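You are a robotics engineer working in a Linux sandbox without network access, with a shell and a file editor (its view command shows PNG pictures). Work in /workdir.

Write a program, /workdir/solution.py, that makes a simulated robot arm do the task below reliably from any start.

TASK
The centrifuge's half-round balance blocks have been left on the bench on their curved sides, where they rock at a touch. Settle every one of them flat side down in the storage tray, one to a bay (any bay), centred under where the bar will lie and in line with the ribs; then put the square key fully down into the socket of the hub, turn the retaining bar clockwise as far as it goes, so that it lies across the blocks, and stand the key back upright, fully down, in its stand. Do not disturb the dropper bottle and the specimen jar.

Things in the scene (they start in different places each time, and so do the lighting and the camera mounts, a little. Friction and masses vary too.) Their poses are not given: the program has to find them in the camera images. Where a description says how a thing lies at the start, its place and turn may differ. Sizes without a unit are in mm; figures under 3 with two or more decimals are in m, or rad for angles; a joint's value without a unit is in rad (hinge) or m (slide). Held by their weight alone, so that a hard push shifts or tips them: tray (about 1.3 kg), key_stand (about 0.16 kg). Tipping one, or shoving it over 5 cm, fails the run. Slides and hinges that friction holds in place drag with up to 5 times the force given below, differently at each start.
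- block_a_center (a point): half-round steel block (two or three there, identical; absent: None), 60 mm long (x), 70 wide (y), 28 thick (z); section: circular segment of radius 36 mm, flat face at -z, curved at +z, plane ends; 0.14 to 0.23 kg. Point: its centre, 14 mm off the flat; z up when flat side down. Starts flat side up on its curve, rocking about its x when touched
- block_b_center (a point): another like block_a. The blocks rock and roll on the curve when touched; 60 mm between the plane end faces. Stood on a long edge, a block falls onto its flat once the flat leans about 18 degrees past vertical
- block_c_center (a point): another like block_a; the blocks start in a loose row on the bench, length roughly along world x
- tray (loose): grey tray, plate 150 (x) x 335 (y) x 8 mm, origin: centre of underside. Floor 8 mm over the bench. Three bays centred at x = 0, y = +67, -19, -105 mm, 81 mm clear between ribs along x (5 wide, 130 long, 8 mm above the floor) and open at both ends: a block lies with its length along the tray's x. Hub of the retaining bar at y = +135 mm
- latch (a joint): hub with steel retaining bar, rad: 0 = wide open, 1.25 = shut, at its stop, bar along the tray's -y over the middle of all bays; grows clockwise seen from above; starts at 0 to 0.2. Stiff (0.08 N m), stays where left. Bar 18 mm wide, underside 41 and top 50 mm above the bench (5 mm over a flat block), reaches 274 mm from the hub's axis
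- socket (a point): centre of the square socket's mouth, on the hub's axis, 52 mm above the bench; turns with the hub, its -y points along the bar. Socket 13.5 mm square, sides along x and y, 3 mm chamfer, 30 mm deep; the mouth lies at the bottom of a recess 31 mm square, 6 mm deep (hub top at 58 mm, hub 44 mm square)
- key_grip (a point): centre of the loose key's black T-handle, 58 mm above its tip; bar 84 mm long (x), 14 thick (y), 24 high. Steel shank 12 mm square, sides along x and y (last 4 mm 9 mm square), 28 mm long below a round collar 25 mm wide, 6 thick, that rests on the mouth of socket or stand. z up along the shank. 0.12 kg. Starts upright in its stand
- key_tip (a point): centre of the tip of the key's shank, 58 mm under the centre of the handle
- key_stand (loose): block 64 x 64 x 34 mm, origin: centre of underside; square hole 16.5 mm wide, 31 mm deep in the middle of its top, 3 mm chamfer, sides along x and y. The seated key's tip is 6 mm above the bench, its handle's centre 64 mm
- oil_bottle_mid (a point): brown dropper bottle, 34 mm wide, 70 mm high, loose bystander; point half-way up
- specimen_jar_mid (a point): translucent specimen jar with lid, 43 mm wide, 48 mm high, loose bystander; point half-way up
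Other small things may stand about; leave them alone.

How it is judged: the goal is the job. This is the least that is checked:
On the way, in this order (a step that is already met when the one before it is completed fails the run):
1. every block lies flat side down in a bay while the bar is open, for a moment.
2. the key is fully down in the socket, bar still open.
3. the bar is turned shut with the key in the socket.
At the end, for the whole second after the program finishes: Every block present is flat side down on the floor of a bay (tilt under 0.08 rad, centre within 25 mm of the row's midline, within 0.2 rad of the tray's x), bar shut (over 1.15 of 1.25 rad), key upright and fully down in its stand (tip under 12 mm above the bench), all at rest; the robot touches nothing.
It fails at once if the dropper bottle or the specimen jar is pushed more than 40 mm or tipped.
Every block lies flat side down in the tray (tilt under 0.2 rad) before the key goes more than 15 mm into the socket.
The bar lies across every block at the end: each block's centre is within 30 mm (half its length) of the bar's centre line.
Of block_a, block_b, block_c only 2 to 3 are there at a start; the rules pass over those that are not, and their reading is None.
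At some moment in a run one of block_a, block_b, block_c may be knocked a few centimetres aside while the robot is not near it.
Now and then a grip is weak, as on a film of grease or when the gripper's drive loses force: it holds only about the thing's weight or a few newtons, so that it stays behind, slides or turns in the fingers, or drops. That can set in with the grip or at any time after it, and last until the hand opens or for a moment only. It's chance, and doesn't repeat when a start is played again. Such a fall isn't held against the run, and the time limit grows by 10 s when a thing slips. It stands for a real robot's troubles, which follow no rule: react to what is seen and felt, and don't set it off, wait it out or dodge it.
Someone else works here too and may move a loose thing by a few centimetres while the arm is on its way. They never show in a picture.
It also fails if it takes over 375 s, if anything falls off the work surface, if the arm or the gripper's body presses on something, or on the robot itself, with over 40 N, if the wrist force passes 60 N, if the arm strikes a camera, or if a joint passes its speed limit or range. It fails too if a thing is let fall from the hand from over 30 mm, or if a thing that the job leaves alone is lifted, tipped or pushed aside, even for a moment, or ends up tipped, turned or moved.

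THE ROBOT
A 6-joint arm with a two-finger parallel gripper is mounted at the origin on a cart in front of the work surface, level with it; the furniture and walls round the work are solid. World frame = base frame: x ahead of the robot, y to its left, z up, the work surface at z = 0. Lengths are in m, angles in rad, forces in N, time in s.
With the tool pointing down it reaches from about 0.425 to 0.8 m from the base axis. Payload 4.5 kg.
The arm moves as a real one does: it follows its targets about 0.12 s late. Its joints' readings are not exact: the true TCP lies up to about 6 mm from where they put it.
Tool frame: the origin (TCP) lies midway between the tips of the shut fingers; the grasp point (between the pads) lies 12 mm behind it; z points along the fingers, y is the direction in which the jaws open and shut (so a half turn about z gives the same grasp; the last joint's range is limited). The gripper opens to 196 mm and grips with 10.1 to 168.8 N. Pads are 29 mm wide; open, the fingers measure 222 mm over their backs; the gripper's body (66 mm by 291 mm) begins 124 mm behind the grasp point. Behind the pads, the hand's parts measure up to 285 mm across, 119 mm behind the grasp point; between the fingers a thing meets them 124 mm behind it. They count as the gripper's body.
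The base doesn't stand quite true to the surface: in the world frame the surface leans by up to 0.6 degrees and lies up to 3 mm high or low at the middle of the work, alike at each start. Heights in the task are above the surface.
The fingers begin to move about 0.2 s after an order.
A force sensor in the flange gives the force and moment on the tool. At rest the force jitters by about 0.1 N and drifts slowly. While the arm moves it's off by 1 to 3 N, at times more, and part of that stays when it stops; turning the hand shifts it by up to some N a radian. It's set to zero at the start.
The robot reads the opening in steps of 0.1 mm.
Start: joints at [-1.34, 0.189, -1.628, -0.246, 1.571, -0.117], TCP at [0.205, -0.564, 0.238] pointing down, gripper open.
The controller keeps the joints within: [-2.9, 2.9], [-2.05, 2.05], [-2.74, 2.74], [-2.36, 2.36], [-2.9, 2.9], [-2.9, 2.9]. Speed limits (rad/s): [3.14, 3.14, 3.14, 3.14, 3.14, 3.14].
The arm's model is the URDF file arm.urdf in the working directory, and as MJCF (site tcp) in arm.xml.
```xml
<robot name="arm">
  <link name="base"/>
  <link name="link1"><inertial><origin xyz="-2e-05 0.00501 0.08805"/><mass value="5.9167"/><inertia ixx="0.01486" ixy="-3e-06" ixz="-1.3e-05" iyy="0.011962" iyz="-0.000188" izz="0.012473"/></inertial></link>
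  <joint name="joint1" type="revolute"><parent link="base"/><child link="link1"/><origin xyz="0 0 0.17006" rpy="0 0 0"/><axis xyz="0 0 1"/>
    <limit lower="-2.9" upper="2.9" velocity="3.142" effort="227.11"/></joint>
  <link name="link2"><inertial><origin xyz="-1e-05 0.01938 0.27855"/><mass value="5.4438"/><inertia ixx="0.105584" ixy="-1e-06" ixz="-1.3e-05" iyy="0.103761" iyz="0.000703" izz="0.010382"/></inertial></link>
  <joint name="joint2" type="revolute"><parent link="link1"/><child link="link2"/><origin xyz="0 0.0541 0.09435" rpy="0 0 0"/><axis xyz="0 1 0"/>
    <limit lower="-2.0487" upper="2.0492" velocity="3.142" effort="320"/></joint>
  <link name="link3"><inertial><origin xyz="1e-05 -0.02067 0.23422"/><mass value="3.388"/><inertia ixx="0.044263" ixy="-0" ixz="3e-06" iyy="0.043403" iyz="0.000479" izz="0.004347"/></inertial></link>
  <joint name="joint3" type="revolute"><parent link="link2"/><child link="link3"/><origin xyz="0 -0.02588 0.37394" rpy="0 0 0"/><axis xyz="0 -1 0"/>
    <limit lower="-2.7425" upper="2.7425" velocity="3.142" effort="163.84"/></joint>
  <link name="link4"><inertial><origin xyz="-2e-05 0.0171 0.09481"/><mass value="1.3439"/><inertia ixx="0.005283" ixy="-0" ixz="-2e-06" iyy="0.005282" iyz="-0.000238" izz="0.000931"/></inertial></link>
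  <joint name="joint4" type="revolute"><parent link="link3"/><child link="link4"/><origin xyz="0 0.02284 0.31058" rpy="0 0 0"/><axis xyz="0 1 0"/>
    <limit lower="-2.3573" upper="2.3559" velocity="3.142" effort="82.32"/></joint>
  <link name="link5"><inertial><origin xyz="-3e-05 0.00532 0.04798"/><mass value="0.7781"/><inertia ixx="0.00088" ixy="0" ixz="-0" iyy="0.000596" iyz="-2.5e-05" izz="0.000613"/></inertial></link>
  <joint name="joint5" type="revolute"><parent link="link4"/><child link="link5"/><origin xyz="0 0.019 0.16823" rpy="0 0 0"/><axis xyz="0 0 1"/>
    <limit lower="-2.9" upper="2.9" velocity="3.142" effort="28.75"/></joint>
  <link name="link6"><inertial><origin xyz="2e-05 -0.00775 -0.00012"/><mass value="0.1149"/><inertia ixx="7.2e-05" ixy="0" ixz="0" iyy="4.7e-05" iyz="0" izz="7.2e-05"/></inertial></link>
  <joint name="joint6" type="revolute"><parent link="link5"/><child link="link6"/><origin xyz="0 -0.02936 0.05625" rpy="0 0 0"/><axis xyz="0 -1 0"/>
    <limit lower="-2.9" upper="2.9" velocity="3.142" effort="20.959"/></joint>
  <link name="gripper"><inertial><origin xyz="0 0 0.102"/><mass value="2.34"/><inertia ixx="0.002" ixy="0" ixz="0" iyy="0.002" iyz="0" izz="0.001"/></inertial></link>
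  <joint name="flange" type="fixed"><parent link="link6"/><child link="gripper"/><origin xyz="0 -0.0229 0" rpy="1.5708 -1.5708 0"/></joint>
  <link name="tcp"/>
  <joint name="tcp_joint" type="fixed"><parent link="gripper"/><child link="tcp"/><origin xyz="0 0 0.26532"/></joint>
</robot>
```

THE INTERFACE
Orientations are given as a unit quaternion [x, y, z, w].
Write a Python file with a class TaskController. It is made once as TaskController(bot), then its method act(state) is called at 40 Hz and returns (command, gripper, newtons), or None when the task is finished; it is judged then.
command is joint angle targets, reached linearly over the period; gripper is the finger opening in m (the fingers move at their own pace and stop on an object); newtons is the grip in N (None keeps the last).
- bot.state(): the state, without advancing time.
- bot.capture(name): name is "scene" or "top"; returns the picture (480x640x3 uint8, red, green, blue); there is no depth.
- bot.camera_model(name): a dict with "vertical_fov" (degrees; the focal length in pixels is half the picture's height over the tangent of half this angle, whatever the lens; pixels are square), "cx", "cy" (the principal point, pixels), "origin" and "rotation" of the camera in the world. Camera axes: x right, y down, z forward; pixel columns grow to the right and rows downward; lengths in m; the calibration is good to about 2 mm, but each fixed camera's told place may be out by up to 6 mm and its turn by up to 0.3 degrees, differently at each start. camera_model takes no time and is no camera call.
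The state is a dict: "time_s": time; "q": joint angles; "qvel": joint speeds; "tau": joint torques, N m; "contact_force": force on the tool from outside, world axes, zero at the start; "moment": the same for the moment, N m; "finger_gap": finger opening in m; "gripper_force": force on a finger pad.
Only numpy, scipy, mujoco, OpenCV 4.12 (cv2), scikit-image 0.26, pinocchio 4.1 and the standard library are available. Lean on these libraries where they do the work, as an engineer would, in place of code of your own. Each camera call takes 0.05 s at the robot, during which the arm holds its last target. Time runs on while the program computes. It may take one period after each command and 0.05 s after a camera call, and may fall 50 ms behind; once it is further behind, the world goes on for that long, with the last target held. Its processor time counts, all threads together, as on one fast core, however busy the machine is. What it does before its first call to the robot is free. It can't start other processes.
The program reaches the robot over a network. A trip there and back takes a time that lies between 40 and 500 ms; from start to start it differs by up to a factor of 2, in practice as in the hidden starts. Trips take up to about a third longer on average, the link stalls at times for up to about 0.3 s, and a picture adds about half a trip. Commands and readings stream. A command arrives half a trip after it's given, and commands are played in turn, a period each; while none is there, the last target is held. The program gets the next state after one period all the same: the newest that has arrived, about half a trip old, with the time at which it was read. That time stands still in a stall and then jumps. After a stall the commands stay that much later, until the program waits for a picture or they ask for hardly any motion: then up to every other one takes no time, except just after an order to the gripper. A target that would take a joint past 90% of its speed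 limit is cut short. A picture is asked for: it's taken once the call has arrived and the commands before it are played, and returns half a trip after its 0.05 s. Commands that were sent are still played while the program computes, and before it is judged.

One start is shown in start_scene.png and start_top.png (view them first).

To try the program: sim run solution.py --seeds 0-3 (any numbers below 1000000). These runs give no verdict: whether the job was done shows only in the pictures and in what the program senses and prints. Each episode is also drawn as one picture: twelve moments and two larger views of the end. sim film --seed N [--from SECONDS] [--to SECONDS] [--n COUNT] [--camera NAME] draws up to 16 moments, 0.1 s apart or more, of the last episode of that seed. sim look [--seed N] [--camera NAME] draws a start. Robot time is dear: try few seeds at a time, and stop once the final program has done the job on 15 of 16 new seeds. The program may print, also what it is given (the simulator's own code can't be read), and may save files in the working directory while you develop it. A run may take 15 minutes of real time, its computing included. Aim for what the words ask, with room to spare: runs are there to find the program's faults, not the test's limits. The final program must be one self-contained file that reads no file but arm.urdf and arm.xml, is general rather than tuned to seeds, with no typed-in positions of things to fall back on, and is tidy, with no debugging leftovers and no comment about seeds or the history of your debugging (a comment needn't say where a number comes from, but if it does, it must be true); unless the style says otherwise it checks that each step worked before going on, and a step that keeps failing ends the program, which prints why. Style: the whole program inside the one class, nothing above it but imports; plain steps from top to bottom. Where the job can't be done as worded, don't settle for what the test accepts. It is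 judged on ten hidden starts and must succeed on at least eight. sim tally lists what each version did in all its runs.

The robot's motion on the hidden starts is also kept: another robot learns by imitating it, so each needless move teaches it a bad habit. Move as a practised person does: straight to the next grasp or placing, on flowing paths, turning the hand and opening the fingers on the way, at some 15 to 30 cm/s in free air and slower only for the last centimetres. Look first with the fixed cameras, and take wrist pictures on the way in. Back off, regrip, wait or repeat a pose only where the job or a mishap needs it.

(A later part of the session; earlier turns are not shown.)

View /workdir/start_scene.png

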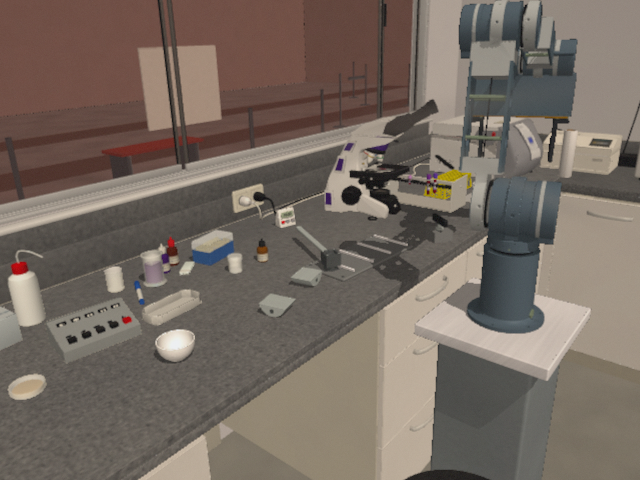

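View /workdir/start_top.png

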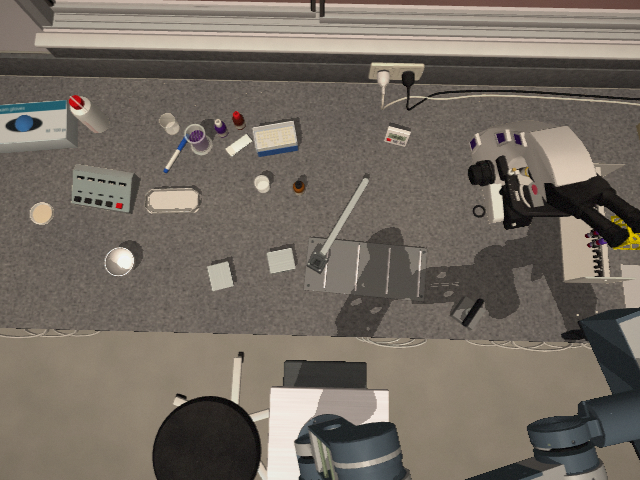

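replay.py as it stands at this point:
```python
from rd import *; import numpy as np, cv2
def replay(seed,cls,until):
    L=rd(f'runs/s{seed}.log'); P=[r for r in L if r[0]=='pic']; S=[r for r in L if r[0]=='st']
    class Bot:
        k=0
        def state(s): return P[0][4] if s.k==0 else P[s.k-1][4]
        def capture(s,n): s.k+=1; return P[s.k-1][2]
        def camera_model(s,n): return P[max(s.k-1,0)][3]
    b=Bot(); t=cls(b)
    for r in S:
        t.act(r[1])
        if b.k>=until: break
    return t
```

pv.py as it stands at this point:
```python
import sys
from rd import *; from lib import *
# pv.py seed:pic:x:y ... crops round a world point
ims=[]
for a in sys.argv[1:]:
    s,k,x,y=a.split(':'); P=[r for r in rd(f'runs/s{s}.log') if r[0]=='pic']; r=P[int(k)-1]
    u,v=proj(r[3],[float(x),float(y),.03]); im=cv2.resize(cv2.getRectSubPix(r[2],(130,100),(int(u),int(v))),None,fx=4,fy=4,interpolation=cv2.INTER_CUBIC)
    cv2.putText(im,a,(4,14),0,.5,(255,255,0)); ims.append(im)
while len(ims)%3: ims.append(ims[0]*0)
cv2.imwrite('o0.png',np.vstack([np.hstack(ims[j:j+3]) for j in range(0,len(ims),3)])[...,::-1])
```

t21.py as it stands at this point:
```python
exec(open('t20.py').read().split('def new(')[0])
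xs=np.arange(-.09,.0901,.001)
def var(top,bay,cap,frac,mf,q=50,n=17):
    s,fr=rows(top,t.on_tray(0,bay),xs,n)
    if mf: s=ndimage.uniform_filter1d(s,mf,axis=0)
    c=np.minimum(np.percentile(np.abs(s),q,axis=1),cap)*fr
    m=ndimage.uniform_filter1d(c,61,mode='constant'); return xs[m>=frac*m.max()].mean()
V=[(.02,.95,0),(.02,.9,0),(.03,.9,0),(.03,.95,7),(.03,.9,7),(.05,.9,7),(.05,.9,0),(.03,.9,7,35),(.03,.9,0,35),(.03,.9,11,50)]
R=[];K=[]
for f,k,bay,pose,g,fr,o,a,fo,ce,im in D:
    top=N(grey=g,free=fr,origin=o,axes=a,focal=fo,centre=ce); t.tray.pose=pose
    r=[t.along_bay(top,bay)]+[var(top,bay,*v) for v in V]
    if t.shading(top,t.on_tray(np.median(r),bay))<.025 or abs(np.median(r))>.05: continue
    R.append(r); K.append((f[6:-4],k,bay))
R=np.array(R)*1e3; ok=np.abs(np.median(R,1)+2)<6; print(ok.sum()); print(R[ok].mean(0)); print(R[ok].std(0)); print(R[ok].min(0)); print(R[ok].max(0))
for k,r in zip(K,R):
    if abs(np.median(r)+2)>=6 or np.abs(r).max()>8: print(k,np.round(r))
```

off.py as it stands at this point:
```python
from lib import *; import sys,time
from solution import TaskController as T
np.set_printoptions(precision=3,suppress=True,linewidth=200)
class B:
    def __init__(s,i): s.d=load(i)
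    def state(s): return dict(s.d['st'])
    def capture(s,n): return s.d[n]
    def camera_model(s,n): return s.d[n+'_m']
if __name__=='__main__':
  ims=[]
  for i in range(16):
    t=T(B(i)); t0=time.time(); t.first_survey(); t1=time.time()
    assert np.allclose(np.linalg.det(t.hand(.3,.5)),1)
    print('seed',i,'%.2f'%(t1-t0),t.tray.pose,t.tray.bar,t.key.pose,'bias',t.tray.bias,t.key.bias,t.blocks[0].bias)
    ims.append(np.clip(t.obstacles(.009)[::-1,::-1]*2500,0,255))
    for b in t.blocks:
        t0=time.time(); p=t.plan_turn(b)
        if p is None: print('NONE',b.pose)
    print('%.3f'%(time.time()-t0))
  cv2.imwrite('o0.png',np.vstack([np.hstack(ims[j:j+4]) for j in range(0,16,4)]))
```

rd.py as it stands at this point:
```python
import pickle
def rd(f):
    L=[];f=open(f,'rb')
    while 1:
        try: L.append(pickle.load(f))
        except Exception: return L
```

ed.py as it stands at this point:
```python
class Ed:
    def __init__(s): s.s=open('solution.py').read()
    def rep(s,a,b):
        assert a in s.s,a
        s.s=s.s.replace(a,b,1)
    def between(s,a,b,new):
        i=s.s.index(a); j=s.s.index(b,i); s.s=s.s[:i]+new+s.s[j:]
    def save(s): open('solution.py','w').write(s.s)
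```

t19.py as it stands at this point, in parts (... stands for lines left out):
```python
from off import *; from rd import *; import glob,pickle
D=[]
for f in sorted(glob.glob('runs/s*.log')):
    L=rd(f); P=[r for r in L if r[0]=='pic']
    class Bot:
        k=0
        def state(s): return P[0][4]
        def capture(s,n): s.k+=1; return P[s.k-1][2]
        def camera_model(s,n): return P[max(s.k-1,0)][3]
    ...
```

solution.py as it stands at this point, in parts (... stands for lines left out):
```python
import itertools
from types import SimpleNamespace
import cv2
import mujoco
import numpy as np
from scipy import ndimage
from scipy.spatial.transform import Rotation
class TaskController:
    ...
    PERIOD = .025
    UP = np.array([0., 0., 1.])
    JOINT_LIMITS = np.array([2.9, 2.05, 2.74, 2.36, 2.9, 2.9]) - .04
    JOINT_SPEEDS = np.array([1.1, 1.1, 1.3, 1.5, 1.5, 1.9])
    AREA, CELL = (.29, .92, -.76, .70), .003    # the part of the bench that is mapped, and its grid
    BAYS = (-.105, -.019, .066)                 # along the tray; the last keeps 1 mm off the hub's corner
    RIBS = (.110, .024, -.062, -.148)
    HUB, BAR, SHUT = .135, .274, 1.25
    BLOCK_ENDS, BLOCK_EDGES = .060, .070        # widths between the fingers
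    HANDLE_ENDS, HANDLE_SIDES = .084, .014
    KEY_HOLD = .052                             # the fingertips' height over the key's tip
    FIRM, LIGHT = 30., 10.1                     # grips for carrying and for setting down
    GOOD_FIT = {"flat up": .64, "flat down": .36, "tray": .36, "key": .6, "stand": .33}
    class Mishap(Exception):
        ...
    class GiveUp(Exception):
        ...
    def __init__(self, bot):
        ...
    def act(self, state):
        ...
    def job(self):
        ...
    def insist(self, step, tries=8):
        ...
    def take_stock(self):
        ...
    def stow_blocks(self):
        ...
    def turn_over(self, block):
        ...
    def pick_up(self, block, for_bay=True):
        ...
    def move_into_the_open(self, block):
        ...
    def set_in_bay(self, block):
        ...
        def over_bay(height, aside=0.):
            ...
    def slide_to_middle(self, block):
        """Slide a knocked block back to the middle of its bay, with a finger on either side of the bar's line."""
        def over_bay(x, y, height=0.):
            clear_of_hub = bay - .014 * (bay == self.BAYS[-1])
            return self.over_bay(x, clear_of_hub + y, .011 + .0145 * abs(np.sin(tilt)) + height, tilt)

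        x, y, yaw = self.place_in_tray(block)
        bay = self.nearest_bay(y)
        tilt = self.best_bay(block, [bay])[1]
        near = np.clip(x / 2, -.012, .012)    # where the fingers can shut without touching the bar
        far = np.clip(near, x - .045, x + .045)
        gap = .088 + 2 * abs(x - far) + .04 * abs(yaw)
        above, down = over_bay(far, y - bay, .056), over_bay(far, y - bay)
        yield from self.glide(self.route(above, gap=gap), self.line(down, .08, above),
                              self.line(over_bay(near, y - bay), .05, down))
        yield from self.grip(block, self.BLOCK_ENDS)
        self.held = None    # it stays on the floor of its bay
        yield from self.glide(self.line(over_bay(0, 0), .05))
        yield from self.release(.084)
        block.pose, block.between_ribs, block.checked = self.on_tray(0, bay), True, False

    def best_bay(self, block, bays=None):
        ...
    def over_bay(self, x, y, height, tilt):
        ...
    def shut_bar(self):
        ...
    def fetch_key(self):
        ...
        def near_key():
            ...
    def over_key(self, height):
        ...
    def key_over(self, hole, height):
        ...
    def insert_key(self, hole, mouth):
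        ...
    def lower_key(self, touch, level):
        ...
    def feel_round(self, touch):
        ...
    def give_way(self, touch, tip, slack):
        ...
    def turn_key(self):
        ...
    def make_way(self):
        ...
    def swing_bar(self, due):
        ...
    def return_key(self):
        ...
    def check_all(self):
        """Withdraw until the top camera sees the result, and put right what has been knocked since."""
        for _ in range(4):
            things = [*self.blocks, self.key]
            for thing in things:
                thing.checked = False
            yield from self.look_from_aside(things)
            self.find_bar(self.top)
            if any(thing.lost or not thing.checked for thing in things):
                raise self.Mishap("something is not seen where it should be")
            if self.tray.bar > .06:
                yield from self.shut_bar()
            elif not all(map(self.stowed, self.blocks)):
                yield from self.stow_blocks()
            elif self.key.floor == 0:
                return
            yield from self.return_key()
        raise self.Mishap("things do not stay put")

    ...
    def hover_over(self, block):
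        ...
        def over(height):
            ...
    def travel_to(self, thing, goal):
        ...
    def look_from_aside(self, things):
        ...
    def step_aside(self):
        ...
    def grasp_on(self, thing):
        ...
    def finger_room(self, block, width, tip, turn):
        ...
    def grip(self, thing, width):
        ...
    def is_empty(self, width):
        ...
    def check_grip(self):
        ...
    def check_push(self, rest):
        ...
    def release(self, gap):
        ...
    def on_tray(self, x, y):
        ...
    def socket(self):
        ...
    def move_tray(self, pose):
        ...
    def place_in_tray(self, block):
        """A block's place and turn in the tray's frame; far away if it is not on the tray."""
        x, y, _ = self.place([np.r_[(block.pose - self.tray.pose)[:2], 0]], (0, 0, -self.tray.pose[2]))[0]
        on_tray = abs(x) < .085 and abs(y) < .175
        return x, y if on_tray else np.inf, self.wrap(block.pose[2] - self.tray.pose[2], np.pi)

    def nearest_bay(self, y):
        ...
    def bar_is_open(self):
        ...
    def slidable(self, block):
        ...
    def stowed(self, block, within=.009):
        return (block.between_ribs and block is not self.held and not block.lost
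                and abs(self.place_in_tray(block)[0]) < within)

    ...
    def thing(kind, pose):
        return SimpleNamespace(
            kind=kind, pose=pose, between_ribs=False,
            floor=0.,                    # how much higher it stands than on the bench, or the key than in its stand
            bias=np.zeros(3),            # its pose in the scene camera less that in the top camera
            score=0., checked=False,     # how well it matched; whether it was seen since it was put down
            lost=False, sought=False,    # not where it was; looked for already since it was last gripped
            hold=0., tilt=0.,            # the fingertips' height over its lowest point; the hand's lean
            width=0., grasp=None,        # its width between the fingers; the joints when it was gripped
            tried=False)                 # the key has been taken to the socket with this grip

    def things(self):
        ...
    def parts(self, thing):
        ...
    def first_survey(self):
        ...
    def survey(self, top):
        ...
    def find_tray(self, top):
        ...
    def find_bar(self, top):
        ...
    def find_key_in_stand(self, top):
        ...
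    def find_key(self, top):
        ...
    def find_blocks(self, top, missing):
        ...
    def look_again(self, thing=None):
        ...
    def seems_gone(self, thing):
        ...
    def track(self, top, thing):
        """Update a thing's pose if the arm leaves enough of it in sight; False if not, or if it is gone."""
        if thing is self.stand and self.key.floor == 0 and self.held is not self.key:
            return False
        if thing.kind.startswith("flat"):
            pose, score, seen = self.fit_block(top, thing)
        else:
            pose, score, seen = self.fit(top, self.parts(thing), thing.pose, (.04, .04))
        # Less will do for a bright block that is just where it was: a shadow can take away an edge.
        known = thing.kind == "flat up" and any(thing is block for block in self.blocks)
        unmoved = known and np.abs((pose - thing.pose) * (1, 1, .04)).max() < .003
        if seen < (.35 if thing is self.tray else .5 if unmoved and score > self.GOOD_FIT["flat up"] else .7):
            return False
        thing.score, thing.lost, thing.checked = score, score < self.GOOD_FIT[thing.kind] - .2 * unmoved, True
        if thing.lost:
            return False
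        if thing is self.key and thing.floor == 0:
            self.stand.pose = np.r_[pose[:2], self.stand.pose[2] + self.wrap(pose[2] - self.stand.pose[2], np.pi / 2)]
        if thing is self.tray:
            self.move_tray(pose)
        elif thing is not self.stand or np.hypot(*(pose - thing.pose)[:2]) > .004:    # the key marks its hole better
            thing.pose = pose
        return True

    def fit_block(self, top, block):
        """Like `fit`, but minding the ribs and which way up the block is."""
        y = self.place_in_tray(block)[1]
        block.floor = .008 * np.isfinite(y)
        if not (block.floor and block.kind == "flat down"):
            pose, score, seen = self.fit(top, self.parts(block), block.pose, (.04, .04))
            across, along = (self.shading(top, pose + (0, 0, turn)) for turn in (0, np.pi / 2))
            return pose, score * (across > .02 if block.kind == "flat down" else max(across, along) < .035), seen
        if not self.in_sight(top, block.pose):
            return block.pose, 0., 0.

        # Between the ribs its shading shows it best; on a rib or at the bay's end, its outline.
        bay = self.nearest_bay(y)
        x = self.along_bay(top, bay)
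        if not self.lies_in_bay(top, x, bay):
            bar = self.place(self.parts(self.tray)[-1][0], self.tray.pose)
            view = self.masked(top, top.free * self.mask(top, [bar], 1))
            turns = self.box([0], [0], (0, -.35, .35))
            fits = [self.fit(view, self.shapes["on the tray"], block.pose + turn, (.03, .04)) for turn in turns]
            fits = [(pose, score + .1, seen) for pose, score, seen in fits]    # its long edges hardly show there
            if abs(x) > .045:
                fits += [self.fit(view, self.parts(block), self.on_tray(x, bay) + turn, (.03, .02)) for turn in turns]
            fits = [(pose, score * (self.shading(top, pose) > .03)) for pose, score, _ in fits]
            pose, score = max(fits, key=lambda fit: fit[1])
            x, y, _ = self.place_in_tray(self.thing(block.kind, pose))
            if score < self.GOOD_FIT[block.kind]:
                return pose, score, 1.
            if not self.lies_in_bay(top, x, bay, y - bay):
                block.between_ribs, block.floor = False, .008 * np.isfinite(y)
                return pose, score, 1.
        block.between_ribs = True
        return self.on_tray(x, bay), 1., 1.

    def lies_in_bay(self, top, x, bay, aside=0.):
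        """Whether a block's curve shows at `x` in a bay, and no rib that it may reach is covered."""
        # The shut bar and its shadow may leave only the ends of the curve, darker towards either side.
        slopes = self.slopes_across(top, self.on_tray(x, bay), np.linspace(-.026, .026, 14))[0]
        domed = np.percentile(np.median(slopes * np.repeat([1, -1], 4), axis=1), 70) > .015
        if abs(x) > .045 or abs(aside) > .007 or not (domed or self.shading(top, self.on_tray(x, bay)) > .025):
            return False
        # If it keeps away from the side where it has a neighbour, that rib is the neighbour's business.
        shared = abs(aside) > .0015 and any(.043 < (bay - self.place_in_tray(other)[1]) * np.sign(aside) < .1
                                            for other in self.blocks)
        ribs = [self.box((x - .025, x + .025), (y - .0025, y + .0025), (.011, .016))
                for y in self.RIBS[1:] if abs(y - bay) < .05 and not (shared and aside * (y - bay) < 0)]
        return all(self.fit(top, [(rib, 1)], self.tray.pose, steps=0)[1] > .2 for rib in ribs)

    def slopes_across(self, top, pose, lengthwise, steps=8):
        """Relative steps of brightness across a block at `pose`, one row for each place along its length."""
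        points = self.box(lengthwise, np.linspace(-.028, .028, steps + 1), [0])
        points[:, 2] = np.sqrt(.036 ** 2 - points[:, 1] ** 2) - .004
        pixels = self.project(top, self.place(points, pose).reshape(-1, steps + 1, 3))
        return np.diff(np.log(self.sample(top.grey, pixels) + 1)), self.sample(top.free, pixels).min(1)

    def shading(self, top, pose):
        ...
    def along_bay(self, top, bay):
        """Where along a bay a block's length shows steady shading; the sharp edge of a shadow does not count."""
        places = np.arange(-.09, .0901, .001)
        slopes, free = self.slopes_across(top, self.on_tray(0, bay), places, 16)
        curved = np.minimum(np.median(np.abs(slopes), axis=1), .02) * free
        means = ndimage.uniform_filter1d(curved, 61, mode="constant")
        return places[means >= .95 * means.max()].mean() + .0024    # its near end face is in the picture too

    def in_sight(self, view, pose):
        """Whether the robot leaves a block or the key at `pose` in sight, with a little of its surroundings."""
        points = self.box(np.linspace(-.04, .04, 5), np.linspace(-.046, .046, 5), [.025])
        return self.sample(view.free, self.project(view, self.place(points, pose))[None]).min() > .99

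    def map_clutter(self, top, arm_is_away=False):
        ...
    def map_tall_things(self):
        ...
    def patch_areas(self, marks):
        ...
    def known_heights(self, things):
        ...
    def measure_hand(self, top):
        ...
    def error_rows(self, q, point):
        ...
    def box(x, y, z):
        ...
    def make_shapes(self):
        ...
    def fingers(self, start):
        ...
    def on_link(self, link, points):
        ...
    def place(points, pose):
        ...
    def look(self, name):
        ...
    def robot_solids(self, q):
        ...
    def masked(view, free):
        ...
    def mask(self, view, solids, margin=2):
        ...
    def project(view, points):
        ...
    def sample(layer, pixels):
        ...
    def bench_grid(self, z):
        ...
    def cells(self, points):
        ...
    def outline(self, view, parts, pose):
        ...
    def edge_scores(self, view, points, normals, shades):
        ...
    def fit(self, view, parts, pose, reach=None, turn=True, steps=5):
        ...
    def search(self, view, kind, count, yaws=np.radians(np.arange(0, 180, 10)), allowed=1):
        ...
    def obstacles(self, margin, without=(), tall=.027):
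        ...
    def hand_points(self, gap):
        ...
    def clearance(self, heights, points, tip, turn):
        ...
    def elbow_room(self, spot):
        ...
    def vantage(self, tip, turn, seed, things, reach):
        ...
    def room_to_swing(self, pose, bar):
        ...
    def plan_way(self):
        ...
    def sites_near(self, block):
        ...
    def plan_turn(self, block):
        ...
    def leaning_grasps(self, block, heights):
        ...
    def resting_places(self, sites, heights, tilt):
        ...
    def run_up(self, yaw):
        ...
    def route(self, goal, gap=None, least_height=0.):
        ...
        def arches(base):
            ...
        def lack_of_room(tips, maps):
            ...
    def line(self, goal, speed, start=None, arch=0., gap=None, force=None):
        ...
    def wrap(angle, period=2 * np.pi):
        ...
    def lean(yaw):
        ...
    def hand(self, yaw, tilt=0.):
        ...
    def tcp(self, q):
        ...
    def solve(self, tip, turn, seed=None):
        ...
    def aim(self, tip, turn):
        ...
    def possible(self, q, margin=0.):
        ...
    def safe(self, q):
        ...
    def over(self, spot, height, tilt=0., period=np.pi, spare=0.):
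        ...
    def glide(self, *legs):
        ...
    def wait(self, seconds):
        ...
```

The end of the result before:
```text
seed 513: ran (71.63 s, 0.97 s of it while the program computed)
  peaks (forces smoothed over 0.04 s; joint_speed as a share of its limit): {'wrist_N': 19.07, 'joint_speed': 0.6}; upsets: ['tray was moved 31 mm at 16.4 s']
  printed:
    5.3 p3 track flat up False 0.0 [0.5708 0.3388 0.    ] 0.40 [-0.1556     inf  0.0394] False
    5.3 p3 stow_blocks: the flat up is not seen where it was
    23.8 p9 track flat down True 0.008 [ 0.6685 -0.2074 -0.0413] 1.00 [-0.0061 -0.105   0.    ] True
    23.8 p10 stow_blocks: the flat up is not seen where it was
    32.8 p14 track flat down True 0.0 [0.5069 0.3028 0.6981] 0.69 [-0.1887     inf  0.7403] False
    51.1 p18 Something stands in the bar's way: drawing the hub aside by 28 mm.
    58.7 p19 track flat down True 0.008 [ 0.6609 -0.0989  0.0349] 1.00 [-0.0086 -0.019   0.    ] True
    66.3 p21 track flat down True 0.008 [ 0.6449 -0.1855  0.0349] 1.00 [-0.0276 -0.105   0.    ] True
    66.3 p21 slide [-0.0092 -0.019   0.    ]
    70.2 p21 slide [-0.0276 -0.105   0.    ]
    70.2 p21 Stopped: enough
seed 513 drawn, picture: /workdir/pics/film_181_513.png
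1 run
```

```bash
cd /workdir && cat > t32.py <<'E'
from replay import *; import dev,sys
dev.Spy.put=lambda *a:None
ims=[]
class C(dev.TaskController):
    def along_bay(s,top,bay):
        x=dev.Base.along_bay(s,top,bay)
        if s.bot.n>=15:
            xs=np.arange(.09,-.0901,-.001); sl,fr=s.slopes_across(top,s.on_tray(0,bay),xs,16); c=np.median(np.abs(sl),1)
            p=s.box(xs,np.arange(.05,-.05,-.001),[.025]); v=s.sample(top.image,s.project(top,s.place(p,s.on_tray(0,bay)).reshape(181,100,3))).copy()
            v=cv2.resize(np.hstack([v,np.zeros((181,40,3),np.uint8)]),None,fx=2,fy=2)
            cv2.polylines(v,[np.c_[200+np.minimum(c,.08)*1000,2*np.arange(181)].astype(np.int32)],False,(0,255,0)); cv2.line(v,(220,0),(220,362),(90,90,90))
            r=int(180-x*2000); cv2.line(v,(3,r-60),(3,r+60),(255,0,0),2); ims.append(v)
            bar=s.place(s.parts(s.tray)[-1][0],s.tray.pose); view=s.masked(top,top.free*s.mask(top,[bar],1))
            f=s.fit(view,s.shapes['on the tray'],s.on_tray(x,bay),(.03,.01)); print(s.bot.n,bay,x,s.place_in_tray(s.thing('',f[0])),f[1])
        return x
replay(513,C,22)
while len(ims)%5: ims.append(ims[0]*0)
cv2.imwrite('o0.png',np.vstack([np.hstack(ims[j:j+5]) for j in range(0,len(ims),5)])[...,::-1])
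E
python3 t32.py | tail -12; cp o0.png o1.png; python3 pv.py 513:3:0.57:0.34 513:9:0.57:0.34 513:10:0.57:0.34
```

View /workdir/o1.png

View /workdir/o0.png

```text
16 -0.019 -0.00109999999999992 (np.float64(-0.002609213951684986), np.float64(-0.015813524135505585), np.float64(-0.005591525402540709)) 0.4245048583359277
16 -0.105 -0.004599999999999924 (np.float64(-0.006132986995851956), np.float64(-0.10118736672129386), np.float64(0.016554400778710177)) 0.4137089425465375
18 -0.105 -0.005099999999999924 (np.float64(-0.005640828727075886), np.float64(-0.10102147851941332), np.float64(0.011036267185806636)) 0.4134604945653103
51.1 p18 Something stands in the bar's way: drawing the hub aside by 28 mm.
19 -0.019 -0.008599999999999927 (np.float64(-0.001548279350254179), np.float64(-0.014535799305116153), np.float64(0.033549152415244254)) 0.5047371725657996
58.7 p19 track flat down True 0.008 [ 0.6609 -0.0989  0.0349] 1.00 [-0.0086 -0.019   0.    ] True
21 -0.019 -0.009236363636363557 (np.float64(-0.0016849473416836245), np.float64(-0.01455324242507537), np.float64(0.033549152415244254)) 0.5035218545532523
21 -0.105 -0.027599999999999944 (np.float64(-0.05036637787722842), np.float64(-0.11143864472507685), np.float64(0.06621760311484048)) 0.49738924198634255
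66.3 p21 track flat down True 0.008 [ 0.6449 -0.1855  0.0349] 1.00 [-0.0276 -0.105   0.    ] True
66.3 p21 slide [-0.0092 -0.019   0.    ]
70.2 p21 slide [-0.0276 -0.105   0.    ]
70.2 p21 Stopped: enough
```

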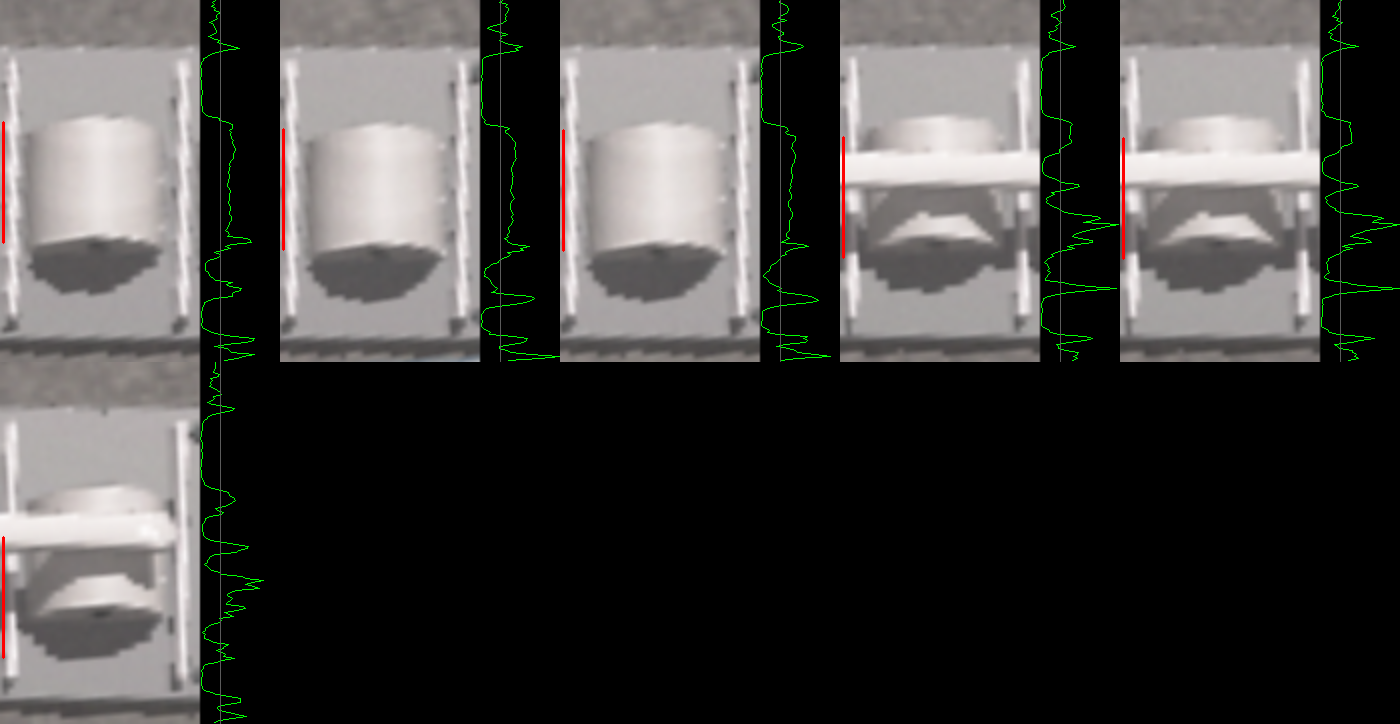

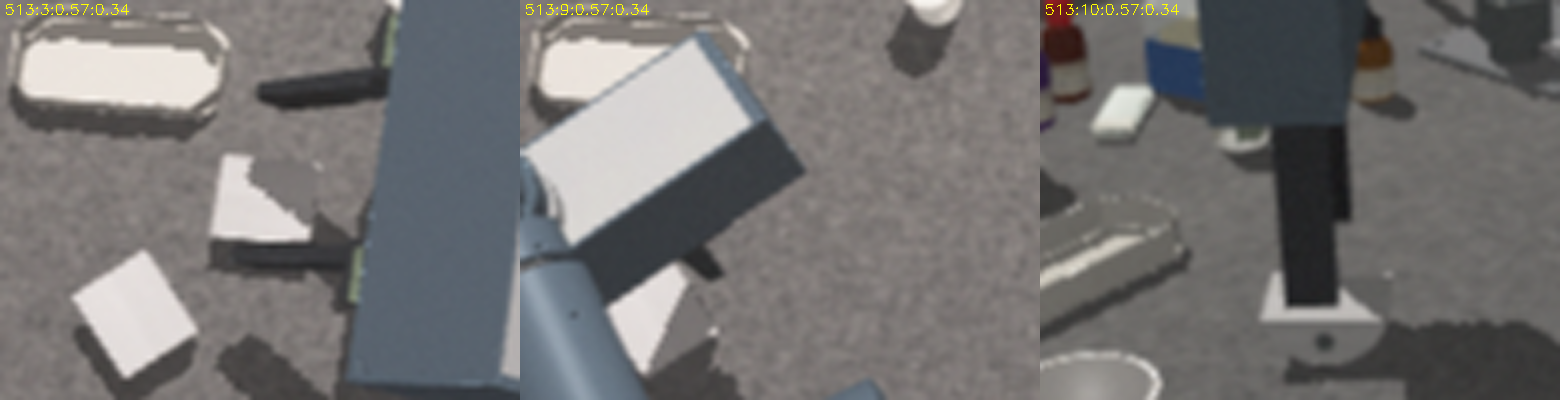

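```bash
cd /workdir && python3 t19.py && cat > t21.py <<'E'
exec(open('t20.py').read().split('def new(')[0])
xs=np.arange(-.09,.0901,.001)
def var(top,bay,th,frac):
    s,fr=rows(top,t.on_tray(0,bay),xs,17)
    c=np.minimum(np.median(np.abs(s),axis=1),.02)*fr*(np.median(s*np.repeat([1,-1],8),axis=1)>th)
    m=ndimage.uniform_filter1d(c,61,mode='constant'); return xs[m>=frac*m.max()].mean()
def var2(top,bay,frac):
    s,fr=rows(top,t.on_tray(0,bay),xs,17)
    d=np.clip(s,-.04,.04)*np.repeat([1,-1],8)
    c=np.minimum(np.median(np.abs(s),axis=1),.02)*fr*np.clip(d.mean(1)/.005,-.5,1)
    m=ndimage.uniform_filter1d(c,61,mode='constant'); return xs[m>=frac*m.max()].mean()
R=[];K=[]
for f,k,bay,pose,g,fr,o,a,fo,ce,im in D:
    top=N(grey=g,free=fr,origin=o,axes=a,focal=fo,centre=ce); t.tray.pose=pose
    r=[t.along_bay(top,bay)]+[var(top,bay,*v) for v in ((0,.95),(.003,.95),(-.003,.95))]+[var2(top,bay,.95)]
    x=np.median(r)
    sl=t.slopes_across(top,t.on_tray(x,bay),np.linspace(-.026,.026,14))[0]
    if abs(x)>.05 or not(np.percentile(np.median(sl*np.repeat([1,-1],4),axis=1),70)>.015 or t.shading(top,t.on_tray(x,bay))>.025): continue
    R.append(r); K.append((f[6:-4],k,bay))
R=np.array(R)*1e3; ok=np.abs(np.median(R,1))<6; print(ok.sum()); print(R[ok].mean(0)); print(R[ok].std(0)); print(R[ok].min(0)); print(R[ok].max(0))
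for k,r in zip(K,R):
    if np.ptp(r)>6: print(k,np.round(r))
E
python3 t21.py; cat > t33.py <<'E'
from off import *; from rd import *; import glob
for f in sorted(glob.glob('runs/s*.log')):
    L=rd(f); P=[r for r in L if r[0]=='pic']
    class Bot:
        k=0
        def state(s): return P[0][4]
        def capture(s,n): s.k+=1; return P[s.k-1][2]
        def camera_model(s,n): return P[max(s.k-1,0)][3]
    b=Bot(); t=T(b); t.first_survey(); gone=set()
    for k in range(2,len(P)):
        if P[k][1]!='top': continue
        b.k=k; t.state=P[k][4]; t.q=P[k][5]; top=t.look('top')
        for i,bl in enumerate(t.blocks):
            if i in gone: continue
            p,sc,seen=t.fit(top,t.parts(bl),bl.pose,(.04,.04)); h=t.fit(top,t.parts(bl),bl.pose,steps=0)
            d=np.abs(p-bl.pose)[:2].max()
            if seen>.7 and (sc<.64 or d>.003):
                print(f[6:-4],k+1,i,'sc %.2f d %.0f here %.2f seen %.2f'%(sc,d*1e3,h[1],h[2]))
                if h[1]<.3 or sc>.64: gone.add(i)
E
python3 t33.py | awk '$9>0.2'
```

```text
771
297
[-0.62   0.569  0.166  0.694  0.798]
[2.883 2.049 3.819 2.047 1.856]
[-27.1 -10.5 -53.5  -6.   -4.5]
[4.4 6.  6.  6.  6. ]
('11', 9, 0.066) [48. 36. 36. 36. 36.]
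('11', 11, 0.066) [47. 36. 36. 36. 36.]
('14', 15, -0.019) [-20. -27. -25. -28. -27.]
('2', 14, -0.019) [-19. -12. -12. -11. -12.]
('3', 7, -0.105) [ -2.  -9. -14.  -7.  -3.]
('3', 10, -0.105) [ -2.  -5. -18.  -3.  -2.]
('3', 12, -0.105) [ -3. -10. -11.  -5.  -4.]
('400', 15, -0.105) [3. 9. 8. 9. 9.]
('501', 3, 0.066) [62. 40. 38. 49. 33.]
('501', 4, 0.066) [62. 35. 50. 50. 32.]
('501', 5, 0.066) [60. 40. 48. 50. 31.]
('501', 6, 0.066) [63. 30. 30. 30. 29.]
('501', 9, 0.066) [65. 28. 25. 27. 31.]
('501', 15, -0.105) [-18.  -0.  -0.  -0.  -0.]
('513', 19, -0.019) [-9. -0. -1. -1. -1.]
('513', 21, -0.105) [-27.  -5.  -4.  -5.  -3.]
('513', 21, -0.019) [-9. -2. -1. -2.  1.]
('9', 9, -0.105) [-5.  1.  1.  1.  2.]
('9', 11, -0.105) [ 3.  9.  9.  9. 10.]
('9', 13, -0.105) [-5.  1.  1.  1.  2.]
('9', 18, -0.019) [ -5.   3. -53.   2.   4.]
('9', 28, 0.066) [-4.  3.  2.  3.  2.]
10 11 0 sc 0.48 d 4 here 0.25 seen 0.89
10 14 2 sc 0.28 d 10 here 0.24 seen 0.79
103 4 0 sc 0.47 d 8 here 0.41 seen 1.00
11 4 0 sc 0.44 d 9 here 0.23 seen 0.80
12 5 1 sc 0.33 d 4 here 0.31 seen 0.85
12 8 0 sc 0.55 d 7 here 0.31 seen 0.92
13 12 0 sc 0.60 d 6 here 0.23 seen 0.85
14 7 1 sc 0.31 d 7 here 0.23 seen 0.83
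2 4 0 sc 0.63 d 8 here 0.50 seen 0.90
2 8 1 sc 0.40 d 13 here 0.21 seen 0.82
304 4 0 sc 0.38 d 8 here 0.27 seen 0.81
306 4 1 sc 0.56 d 4 here 0.49 seen 0.98
306 8 0 sc 0.56 d 11 here 0.24 seen 0.87
4 4 1 sc 0.48 d 5 here 0.36 seen 1.00
4 10 0 sc 0.27 d 5 here 0.22 seen 0.77
400 3 2 sc 0.59 d 1 here 0.58 seen 0.94
400 11 0 sc 0.48 d 12 here 0.21 seen 0.93
507 4 0 sc 0.38 d 8 here 0.21 seen 0.84
511 8 0 sc 0.38 d 16 here 0.24 seen 0.97
513 3 1 sc 0.40 d 0 here 0.40 seen 0.80
513 5 1 sc 0.56 d 0 here 0.55 seen 1.00
8 4 1 sc 0.51 d 1 here 0.26 seen 0.82
9507 4 0 sc 0.75 d 8 here 0.31 seen 1.00
```

```bash
cd /workdir && cat > t34.py <<'E'
exec(open('t20.py').read().split('def new(')[0])
xs=np.arange(-.09,.0901,.001)
R=[];ims=[]
for f,k,bay,pose,g,fr,o,a,fo,ce,im in D:
    top=N(grey=g,free=fr,origin=o,axes=a,focal=fo,centre=ce); t.tray.pose=pose
    s,fr=rows(top,t.on_tray(0,bay),xs,17)
    d=np.clip(s,-.04,.04)*np.repeat([1,-1],8)
    c=np.minimum(np.median(np.abs(s),axis=1)/.02,1)*fr*np.clip(d.mean(1)/.005,-.5,1)
    m=ndimage.uniform_filter1d(c,61,mode='constant'); x=xs[m>=m.max()-.05*abs(m.max())].mean()
    if abs(x)>.045: continue
    sl=t.slopes_across(top,t.on_tray(x,bay),np.linspace(-.026,.026,14))[0]
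    R.append((m.max(),x,np.percentile(np.median(sl*np.repeat([1,-1],4),axis=1),70),t.shading(top,t.on_tray(x,bay)),f[6:-4],k,bay))
    p=t.box(np.arange(.08,-.08,-.001),np.arange(.05,-.05,-.001),[.02]); ims.append(t.sample(im,t.project(top,t.place(p,t.on_tray(0,bay)).reshape(160,-1,3)))[:,:100].copy())
o=[i for i in np.argsort([r[0] for r in R]) if .12<R[i][0]<.6]; print(len(R),len(o))
out=[]
for i in o[:64]:
    print(np.array(R[i][:4]),R[i][4:]); cv2.putText(ims[i],'%.2f'%R[i][0],(4,12),0,.45,(255,255,0)); out.append(ims[i])
while len(out)%16: out.append(out[0]*0)
cv2.imwrite('o0.png',np.vstack([np.hstack(out[j:j+16]) for j in range(0,len(out),16)])[...,::-1])
E
python3 t34.py
```

View /workdir/o0.png

```text
404 48
[ 0.137 -0.035  0.003  0.003] ('509', 5, 0.066)
[0.139 0.032 0.004 0.003] ('508', 5, 0.066)
[0.145 0.008 0.002 0.004] ('508', 6, 0.066)
[ 0.16  -0.003  0.006  0.003] ('513', 21, 0.066)
[ 0.173  0.045 -0.001  0.005] ('501', 4, -0.105)
[0.173 0.034 0.004 0.002] ('2', 4, 0.066)
[ 0.177 -0.011  0.007  0.004] ('513', 19, 0.066)
[0.185 0.034 0.014 0.006] ('501', 8, 0.066)
[ 0.192 -0.023  0.002  0.002] ('501', 17, 0.066)
[ 0.192 -0.025  0.002  0.003] ('501', 15, 0.066)
[0.194 0.034 0.003 0.003] ('2', 6, 0.066)
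[0.195 0.004 0.01  0.098] ('9', 18, -0.019)
[ 0.213 -0.018  0.004  0.002] ('501', 11, 0.066)
[ 0.219 -0.008  0.004  0.002] ('11', 7, 0.066)
[ 0.22  -0.001  0.003  0.002] ('11', 6, 0.066)
[ 0.221 -0.019  0.005  0.005] ('400', 3, -0.019)
[0.224 0.043 0.003 0.004] ('0', 5, 0.066)
[ 0.226 -0.014  0.004  0.004] ('11', 3, 0.066)
[0.227 0.007 0.006 0.003] ('400', 5, 0.066)
[ 0.245 -0.002  0.02   0.105] ('3', 10, -0.105)
[0.247 0.036 0.005 0.001] ('9507', 6, 0.066)
[0.249 0.036 0.005 0.002] ('9507', 7, 0.066)
[0.251 0.036 0.006 0.003] ('507', 15, 0.066)
[0.255 0.036 0.006 0.002] ('507', 7, 0.066)
[0.255 0.036 0.006 0.003] ('9507', 9, 0.066)
[0.259 0.036 0.006 0.002] ('507', 5, 0.066)
[0.263 0.036 0.008 0.003] ('507', 4, 0.066)
[0.278 0.015 0.007 0.004] ('14', 17, 0.066)
[0.29  0.014 0.008 0.004] ('14', 16, 0.066)
[0.297 0.032 0.028 0.013] ('501', 4, 0.066)
[ 0.305 -0.003  0.017  0.103] ('3', 7, -0.105)
[ 0.312 -0.004  0.022  0.104] ('3', 12, -0.105)
[0.314 0.036 0.008 0.003] ('507', 17, 0.066)
[0.314 0.001 0.018 0.083] ('3', 15, -0.105)
[0.315 0.036 0.007 0.004] ('9507', 20, 0.066)
[0.316 0.036 0.006 0.006] ('9507', 13, 0.066)
[0.318 0.035 0.008 0.005] ('9507', 17, 0.066)
[0.32  0.031 0.024 0.005] ('501', 9, 0.066)
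[0.325 0.036 0.009 0.008] ('507', 10, 0.066)
[0.331 0.036 0.009 0.008] ('507', 12, 0.066)
[0.332 0.036 0.01  0.01 ] ('507', 13, 0.066)
[0.352 0.031 0.019 0.006] ('501', 5, 0.066)
[0.442 0.033 0.04  0.051] ('501', 3, 0.066)
[0.464 0.029 0.026 0.008] ('501', 6, 0.066)
[0.556 0.    0.044 0.02 ] ('501', 17, -0.105)
[ 0.563 -0.     0.046  0.023] ('501', 15, -0.105)
[0.57  0.001 0.043 0.017] ('501', 15, -0.019)
[0.59  0.001 0.042 0.016] ('501', 17, -0.019)
```

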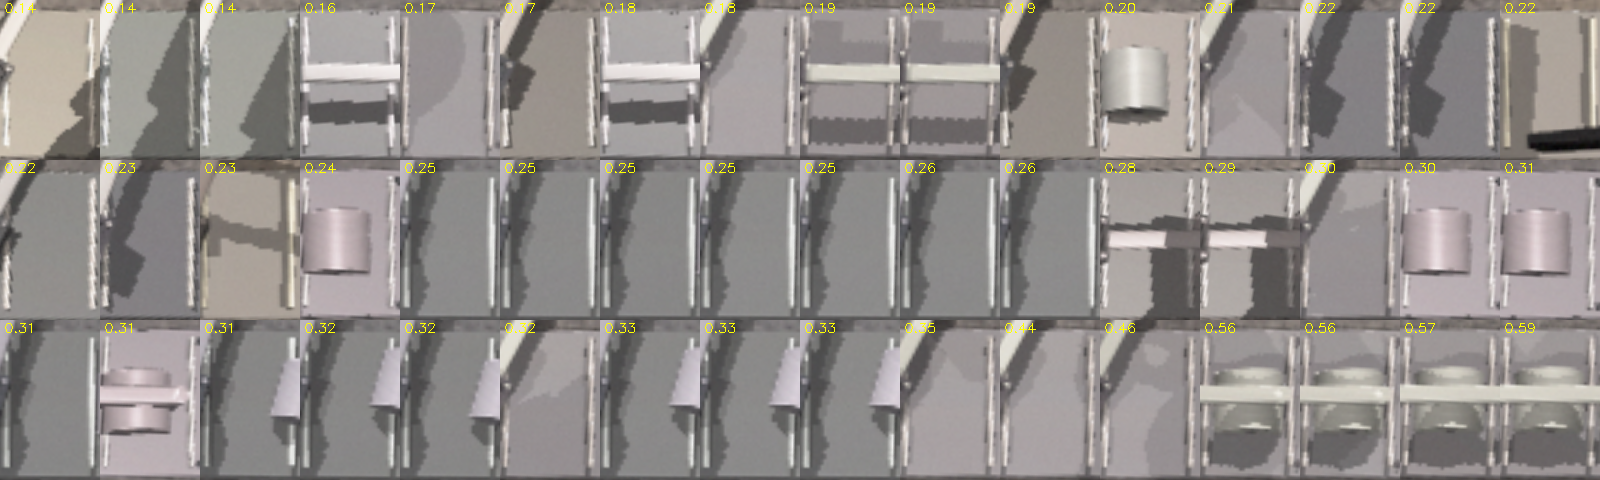

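```bash
cd /workdir && sed -n '/def fit_block/,/def in_sight/p' solution.py > /dev/null; cat > e49.py <<'E'
from ed import Ed
e=Ed()
e.between("        # Between the ribs its shading shows it best","    def slopes_across",'''        # Between the ribs its shading shows it best; on a rib or at the bay's end, its outline.
        bay, bar = self.nearest_bay(y), self.place(self.parts(self.tray)[-1][0], self.tray.pose)
        view = self.masked(top, top.free * self.mask(top, [bar], 1))
        x = self.along_bay(top, bay)
        match = self.match_in_bay(top, x, bay)
        if not match:
            turns = self.box([0], [0], (0, -.35, .35))
            fits = [self.fit(view, self.shapes["on the tray"], block.pose + turn, (.03, .04)) for turn in turns]
            fits = [(pose, score + .1, seen) for pose, score, seen in fits]    # its long edges hardly show there
            if abs(x) > .045:
                fits += [self.fit(view, self.parts(block), self.on_tray(x, bay) + turn, (.03, .02)) for turn in turns]
            fits = [(pose, score * (self.shading(top, pose) > .03)) for pose, score, _ in fits]
            pose, score = max(fits, key=lambda fit: fit[1])
            if score < self.GOOD_FIT[block.kind]:
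                return pose, score, 1.
            x, y, _ = self.place_in_tray(self.thing(block.kind, pose))
            match = self.match_in_bay(top, x, bay, y - bay)
            if not match:
                block.between_ribs, block.floor = False, .008 * np.isfinite(y)
                return pose, score, 1.
        block.between_ribs = True
        return self.on_tray(x, bay), match, 1.

    def match_in_bay(self, top, x, bay, aside=0.):
        """How well a block's curve shows at `x` in a bay; 0 if too little does, or if a rib is covered."""
        if abs(x) > .045 or abs(aside) > .007:
            return 0.
        # If it keeps away from the side where it has a neighbour, that rib is the neighbour's business.
        shared = abs(aside) > .0015 and any(.043 < (bay - self.place_in_tray(other)[1]) * np.sign(aside) < .1
                                            for other in self.blocks)
        ribs = [self.box((x - .025, x + .025), (y - .0025, y + .0025), (.011, .016))
                for y in self.RIBS[1:] if abs(y - bay) < .05 and not (shared and aside * (y - bay) < 0)]
        match = self.curved(top, self.on_tray(x, bay + aside), np.linspace(-.03, .03, 61)).mean()
        return match * (match > .4 and all(self.fit(top, [(rib, 1)], self.tray.pose, steps=0)[1] > .2 for rib in ribs))

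''')
e.between('    def along_bay','    def in_sight','''    def curved(self, top, pose, lengthwise):
        """Up to 1 for each row that darkens steadily towards both sides; a shadow's sharp edge does not count."""
        slopes, free = self.slopes_across(top, pose, lengthwise, 16)
        steady = np.minimum(np.median(np.abs(slopes), axis=1) / .02, 1)
        domed = (np.clip(slopes, -.04, .04) * np.repeat([1, -1], 8)).mean(1)
        return steady * np.clip(domed / .005, -.5, 1) * free

    def along_bay(self, top, bay):
        """Where along a bay a block's length of curve shows best."""
        places = np.arange(-.09, .0901, .001)
        means = ndimage.uniform_filter1d(self.curved(top, self.on_tray(0, bay), places), 61, mode="constant")
        return places[means > means.max() - .04].mean()

''')
e.rep("self.GOOD_FIT[thing.kind] - .2 * unmoved","self.GOOD_FIT[thing.kind] - .28 * unmoved")
e.rep('''        return (block.between_ribs and block is not self.held and not block.lost
                and abs(self.place_in_tray(block)[0]) < within)
''','''        """In the middle of a bay; one that the fingers have centred twice is there, whatever the picture says."""
        return (block.between_ribs and block is not self.held and not block.lost
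                and (abs(self.place_in_tray(block)[0]) < within or block.centred > 1))
''')
e.rep('''        yield from self.release(.084)
        block.pose,''','''        yield from self.release(.084)
        block.centred += block.between_ribs
        block.pose,''')
e.rep("            kind=kind, pose=pose, between_ribs=False,\n","            kind=kind, pose=pose,\n            between_ribs=False, centred=0,    # lies in a bay; how often it has been slid to the middle of it\n")
e.rep('''        raise self.Mishap("things do not stay put")''','''        raise self.GiveUp("things do not stay put")''')
e.save()
E
python3 e49.py; awk 'length>120' solution.py; sed -n '/def thing(/,/def things/p' solution.py; grep -n lies_in_bay solution.py
cat > t35.py <<'E'
exec(open('t20.py').read().split('def new(')[0])
import collections
C=collections.Counter()
for f,k,bay,pose,g,fr,o,a,fo,ce,im in D:
    top=N(grey=g,free=fr,origin=o,axes=a,focal=fo,centre=ce); t.tray.pose=pose
    level=32*(cv2.blur(g,(5,5))+10); top.all_slopes=cv2.merge([cv2.Scharr(g,-1,*ax)/level for ax in ((1,0),(0,1))]); top=t.masked(top,fr)
    t.find_bar(top); b=t.thing('flat down',t.on_tray(0,bay)); r=t.track(top,b); d=t.place_in_tray(b)
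    key='lost' if not r else 'off' if not b.between_ribs else 'mid' if abs(d[0])<.009 else 'along'
    C[key]+=1
    if key in('off','along') or key=='mid' and b.score<.55: print(f[6:-4],k,bay,key,np.array(d),'%.2f'%b.score)
print(C)
E
python3 t35.py
```

```text
    def thing(kind, pose):
        return SimpleNamespace(
            kind=kind, pose=pose,
            between_ribs=False, centred=0,    # lies in a bay; how often it has been slid to the middle of it
            floor=0.,                    # how much higher it stands than on the bench, or the key than in its stand
            bias=np.zeros(3),            # its pose in the scene camera less that in the top camera
            score=0., checked=False,     # how well it matched; whether it was seen since it was put down
            lost=False, sought=False,    # not where it was; looked for already since it was last gripped
            hold=0., tilt=0.,            # the fingertips' height over its lowest point; the hand's lean
            width=0., grasp=None,        # its width between the fingers; the joints when it was gripped
            tried=False)                 # the key has been taken to the socket with this grip

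    def things(self):
0 14 -0.019 off [-0.067 -0.016  0.056] 0.57
0 16 -0.019 off [-0.067 -0.016  0.049] 0.57
0 17 -0.019 along [ 0.015 -0.019  0.   ] 0.85
103 6 0.066 off [ 0.003  0.115 -0.551] 0.36
103 7 0.066 off [ 0.003  0.115 -0.562] 0.39
103 10 0.066 off [ 0.003  0.114 -0.545] 0.39
103 12 0.066 off [ 0.003  0.114 -0.54 ] 0.40
103 13 0.066 off [ 0.003  0.114 -0.54 ] 0.40
11 3 0.066 off [0.009 0.112 0.173] 0.41
11 7 -0.105 off [-0.005 -0.044 -0.284] 0.39
11 9 -0.105 off [-0.004 -0.05  -0.218] 0.38
11 9 0.066 along [0.036 0.066 0.   ] 1.00
11 11 0.066 along [0.036 0.066 0.   ] 1.00
11 14 -0.105 off [-0.002 -0.05  -0.151] 0.38
11 17 -0.105 off [-0.003 -0.051 -0.162] 0.38
11 18 -0.105 off [-0.003 -0.051 -0.162] 0.37
11 20 -0.105 off [-0.003 -0.051 -0.162] 0.38
11 21 -0.105 off [-0.003 -0.051 -0.162] 0.38
12 7 -0.105 off [ 0.06  -0.099  0.03 ] 0.61
12 8 -0.105 off [ 0.06  -0.099  0.022] 0.61
13 10 0.066 off [ 0.009  0.123 -0.367] 0.44
13 14 0.066 off [ 0.008  0.124 -0.372] 0.44
14 15 -0.019 along [-0.027 -0.019  0.   ] 0.69
2 14 -0.019 along [-0.012 -0.019  0.   ] 0.77
2 16 -0.019 along [-0.024 -0.019  0.   ] 0.83
2 17 -0.105 off [-0.001 -0.038 -0.047] 0.42
3 7 -0.105 off [-0.002 -0.092  0.033] 0.62
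3 10 -0.105 off [-0.001 -0.092  0.033] 0.62
3 10 -0.019 off [-0.064 -0.023 -0.028] 0.51
3 12 -0.105 off [-0.002 -0.092  0.017] 0.63
3 12 -0.019 off [-0.084 -0.007 -0.411] 0.47
3 13 -0.019 off [-0.082 -0.007 -0.378] 0.45
3 15 -0.105 off [-0.001 -0.092  0.024] 0.61
3 15 -0.019 off [-0.082 -0.007 -0.383] 0.45
3 16 -0.019 off [-0.086    inf -0.339] 0.44
3 17 -0.019 off [-0.081 -0.007 -0.383] 0.45
3 19 -0.019 off [-0.001  0.001 -0.011] 0.58
304 12 0.066 off [-0.001  0.001  0.099] 0.47
304 14 0.066 off [-0.001  0.001  0.105] 0.47
400 18 -0.019 along [-0.029 -0.019  0.   ] 0.95
400 20 -0.019 along [-0.035 -0.019  0.   ] 0.68
400 22 -0.019 along [-0.027 -0.019  0.   ] 0.75
400 22 0.066 along [0.009 0.066 0.   ] 0.71
420 13 0.066 off [ 0.009  0.11  -0.317] 0.38
420 15 0.066 off [ 0.012  0.124 -0.132] 0.43
5 4 0.066 off [ 0.007  0.118 -0.473] 0.39
5 5 0.066 off [ 0.007  0.117 -0.462] 0.39
5 6 0.066 off [ 0.007  0.117 -0.462] 0.39
5 9 0.066 off [ 0.007  0.117 -0.456] 0.40
5 15 -0.019 along [ 0.015 -0.019  0.   ] 0.78
501 3 0.066 along [0.032 0.066 0.   ] 0.43
501 5 0.066 off [-0.048  0.098  0.001] 0.38
501 6 0.066 along [0.029 0.066 0.   ] 0.46
501 15 0.066 off [-0.011  0.097  0.145] 0.36
507 5 0.066 off [0.011 0.118 0.088] 0.43
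507 7 0.066 off [ 0.011  0.121 -0.08 ] 0.48
507 10 -0.019 off [ 0.014  0.001 -0.3  ] 0.46
507 15 -0.105 off [ 0.    -0.093 -0.022] 0.51
507 15 -0.019 off [-0.001 -0.016  0.   ] 0.72
508 7 -0.105 off [-0.    -0.114  0.022] 0.47
508 8 -0.105 off [-0.    -0.114  0.022] 0.47
509 6 0.066 off [-0.004  0.109 -0.657] 0.36
509 15 0.066 off [-0.005  0.109 -0.69 ] 0.37
511 20 0.066 off [-0.012  0.027  0.05 ] 0.39
513 6 0.066 off [ 0.003  0.113 -0.568] 0.37
513 19 0.066 off [ 0.011  0.111 -0.221] 0.41
513 21 0.066 off [ 0.011  0.111 -0.205] 0.41
7 4 0.066 off [ 0.008  0.123 -0.389] 0.46
7 5 -0.019 off [-0.035 -0.049 -0.378] 0.41
7 5 0.066 off [-0.     0.111 -0.629] 0.37
7 8 0.066 off [-0.     0.111 -0.623] 0.37
7 9 0.066 off [-0.001  0.11  -0.64 ] 0.38
7 10 -0.105 along [-0.012 -0.105  0.   ] 1.00
7 10 0.066 off [-0.001  0.11  -0.64 ] 0.38
7 12 0.066 off [-0.001  0.111 -0.623] 0.38
7 16 0.066 off [-0.     0.     0.085] 0.40
7 18 0.066 off [-0.     0.     0.085] 0.39
8 12 0.066 off [ 0.005  0.119 -0.523] 0.43
9 3 0.066 off [-0.003  0.11  -0.708] 0.41
9 5 0.066 off [ 0.006  0.121 -0.518] 0.49
9 7 0.066 off [ 0.009  0.12  -0.428] 0.46
9 9 0.066 off [ 0.005  0.119 -0.579] 0.48
9 11 -0.105 off [ 0.006 -0.11  -0.006] 0.69
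9 11 -0.019 off [ 0.008 -0.029  0.002] 0.63
9 11 0.066 off [ 0.015  0.121 -0.518] 0.47
9 13 -0.105 off [-0.002 -0.11  -0.006] 0.69
9 13 -0.019 off [-0.    -0.029 -0.003] 0.63
9 13 0.066 off [ 0.005  0.119 -0.59 ] 0.48
9 14 0.066 off [ 0.007  0.121 -0.518] 0.47
9 16 0.066 off [ 0.006  0.119 -0.574] 0.48
9 17 0.066 off [-0.002  0.111 -0.663] 0.40
9 18 -0.019 off [-0.001 -0.004  0.042] 0.65
9 18 0.066 off [-0.002  0.111 -0.663] 0.40
9507 7 0.066 off [ 0.01   0.121 -0.091] 0.47
9507 9 0.066 off [ 0.01   0.121 -0.091] 0.48
9507 13 -0.019 off [ 0.014  0.001 -0.3  ] 0.46
9507 17 -0.019 off [ 0.003  0.002 -0.294] 0.46
9507 20 -0.019 off [ 0.005  0.002 -0.205] 0.46
Counter({'lost': 363, 'mid': 310, 'off': 84, 'along': 14})
```

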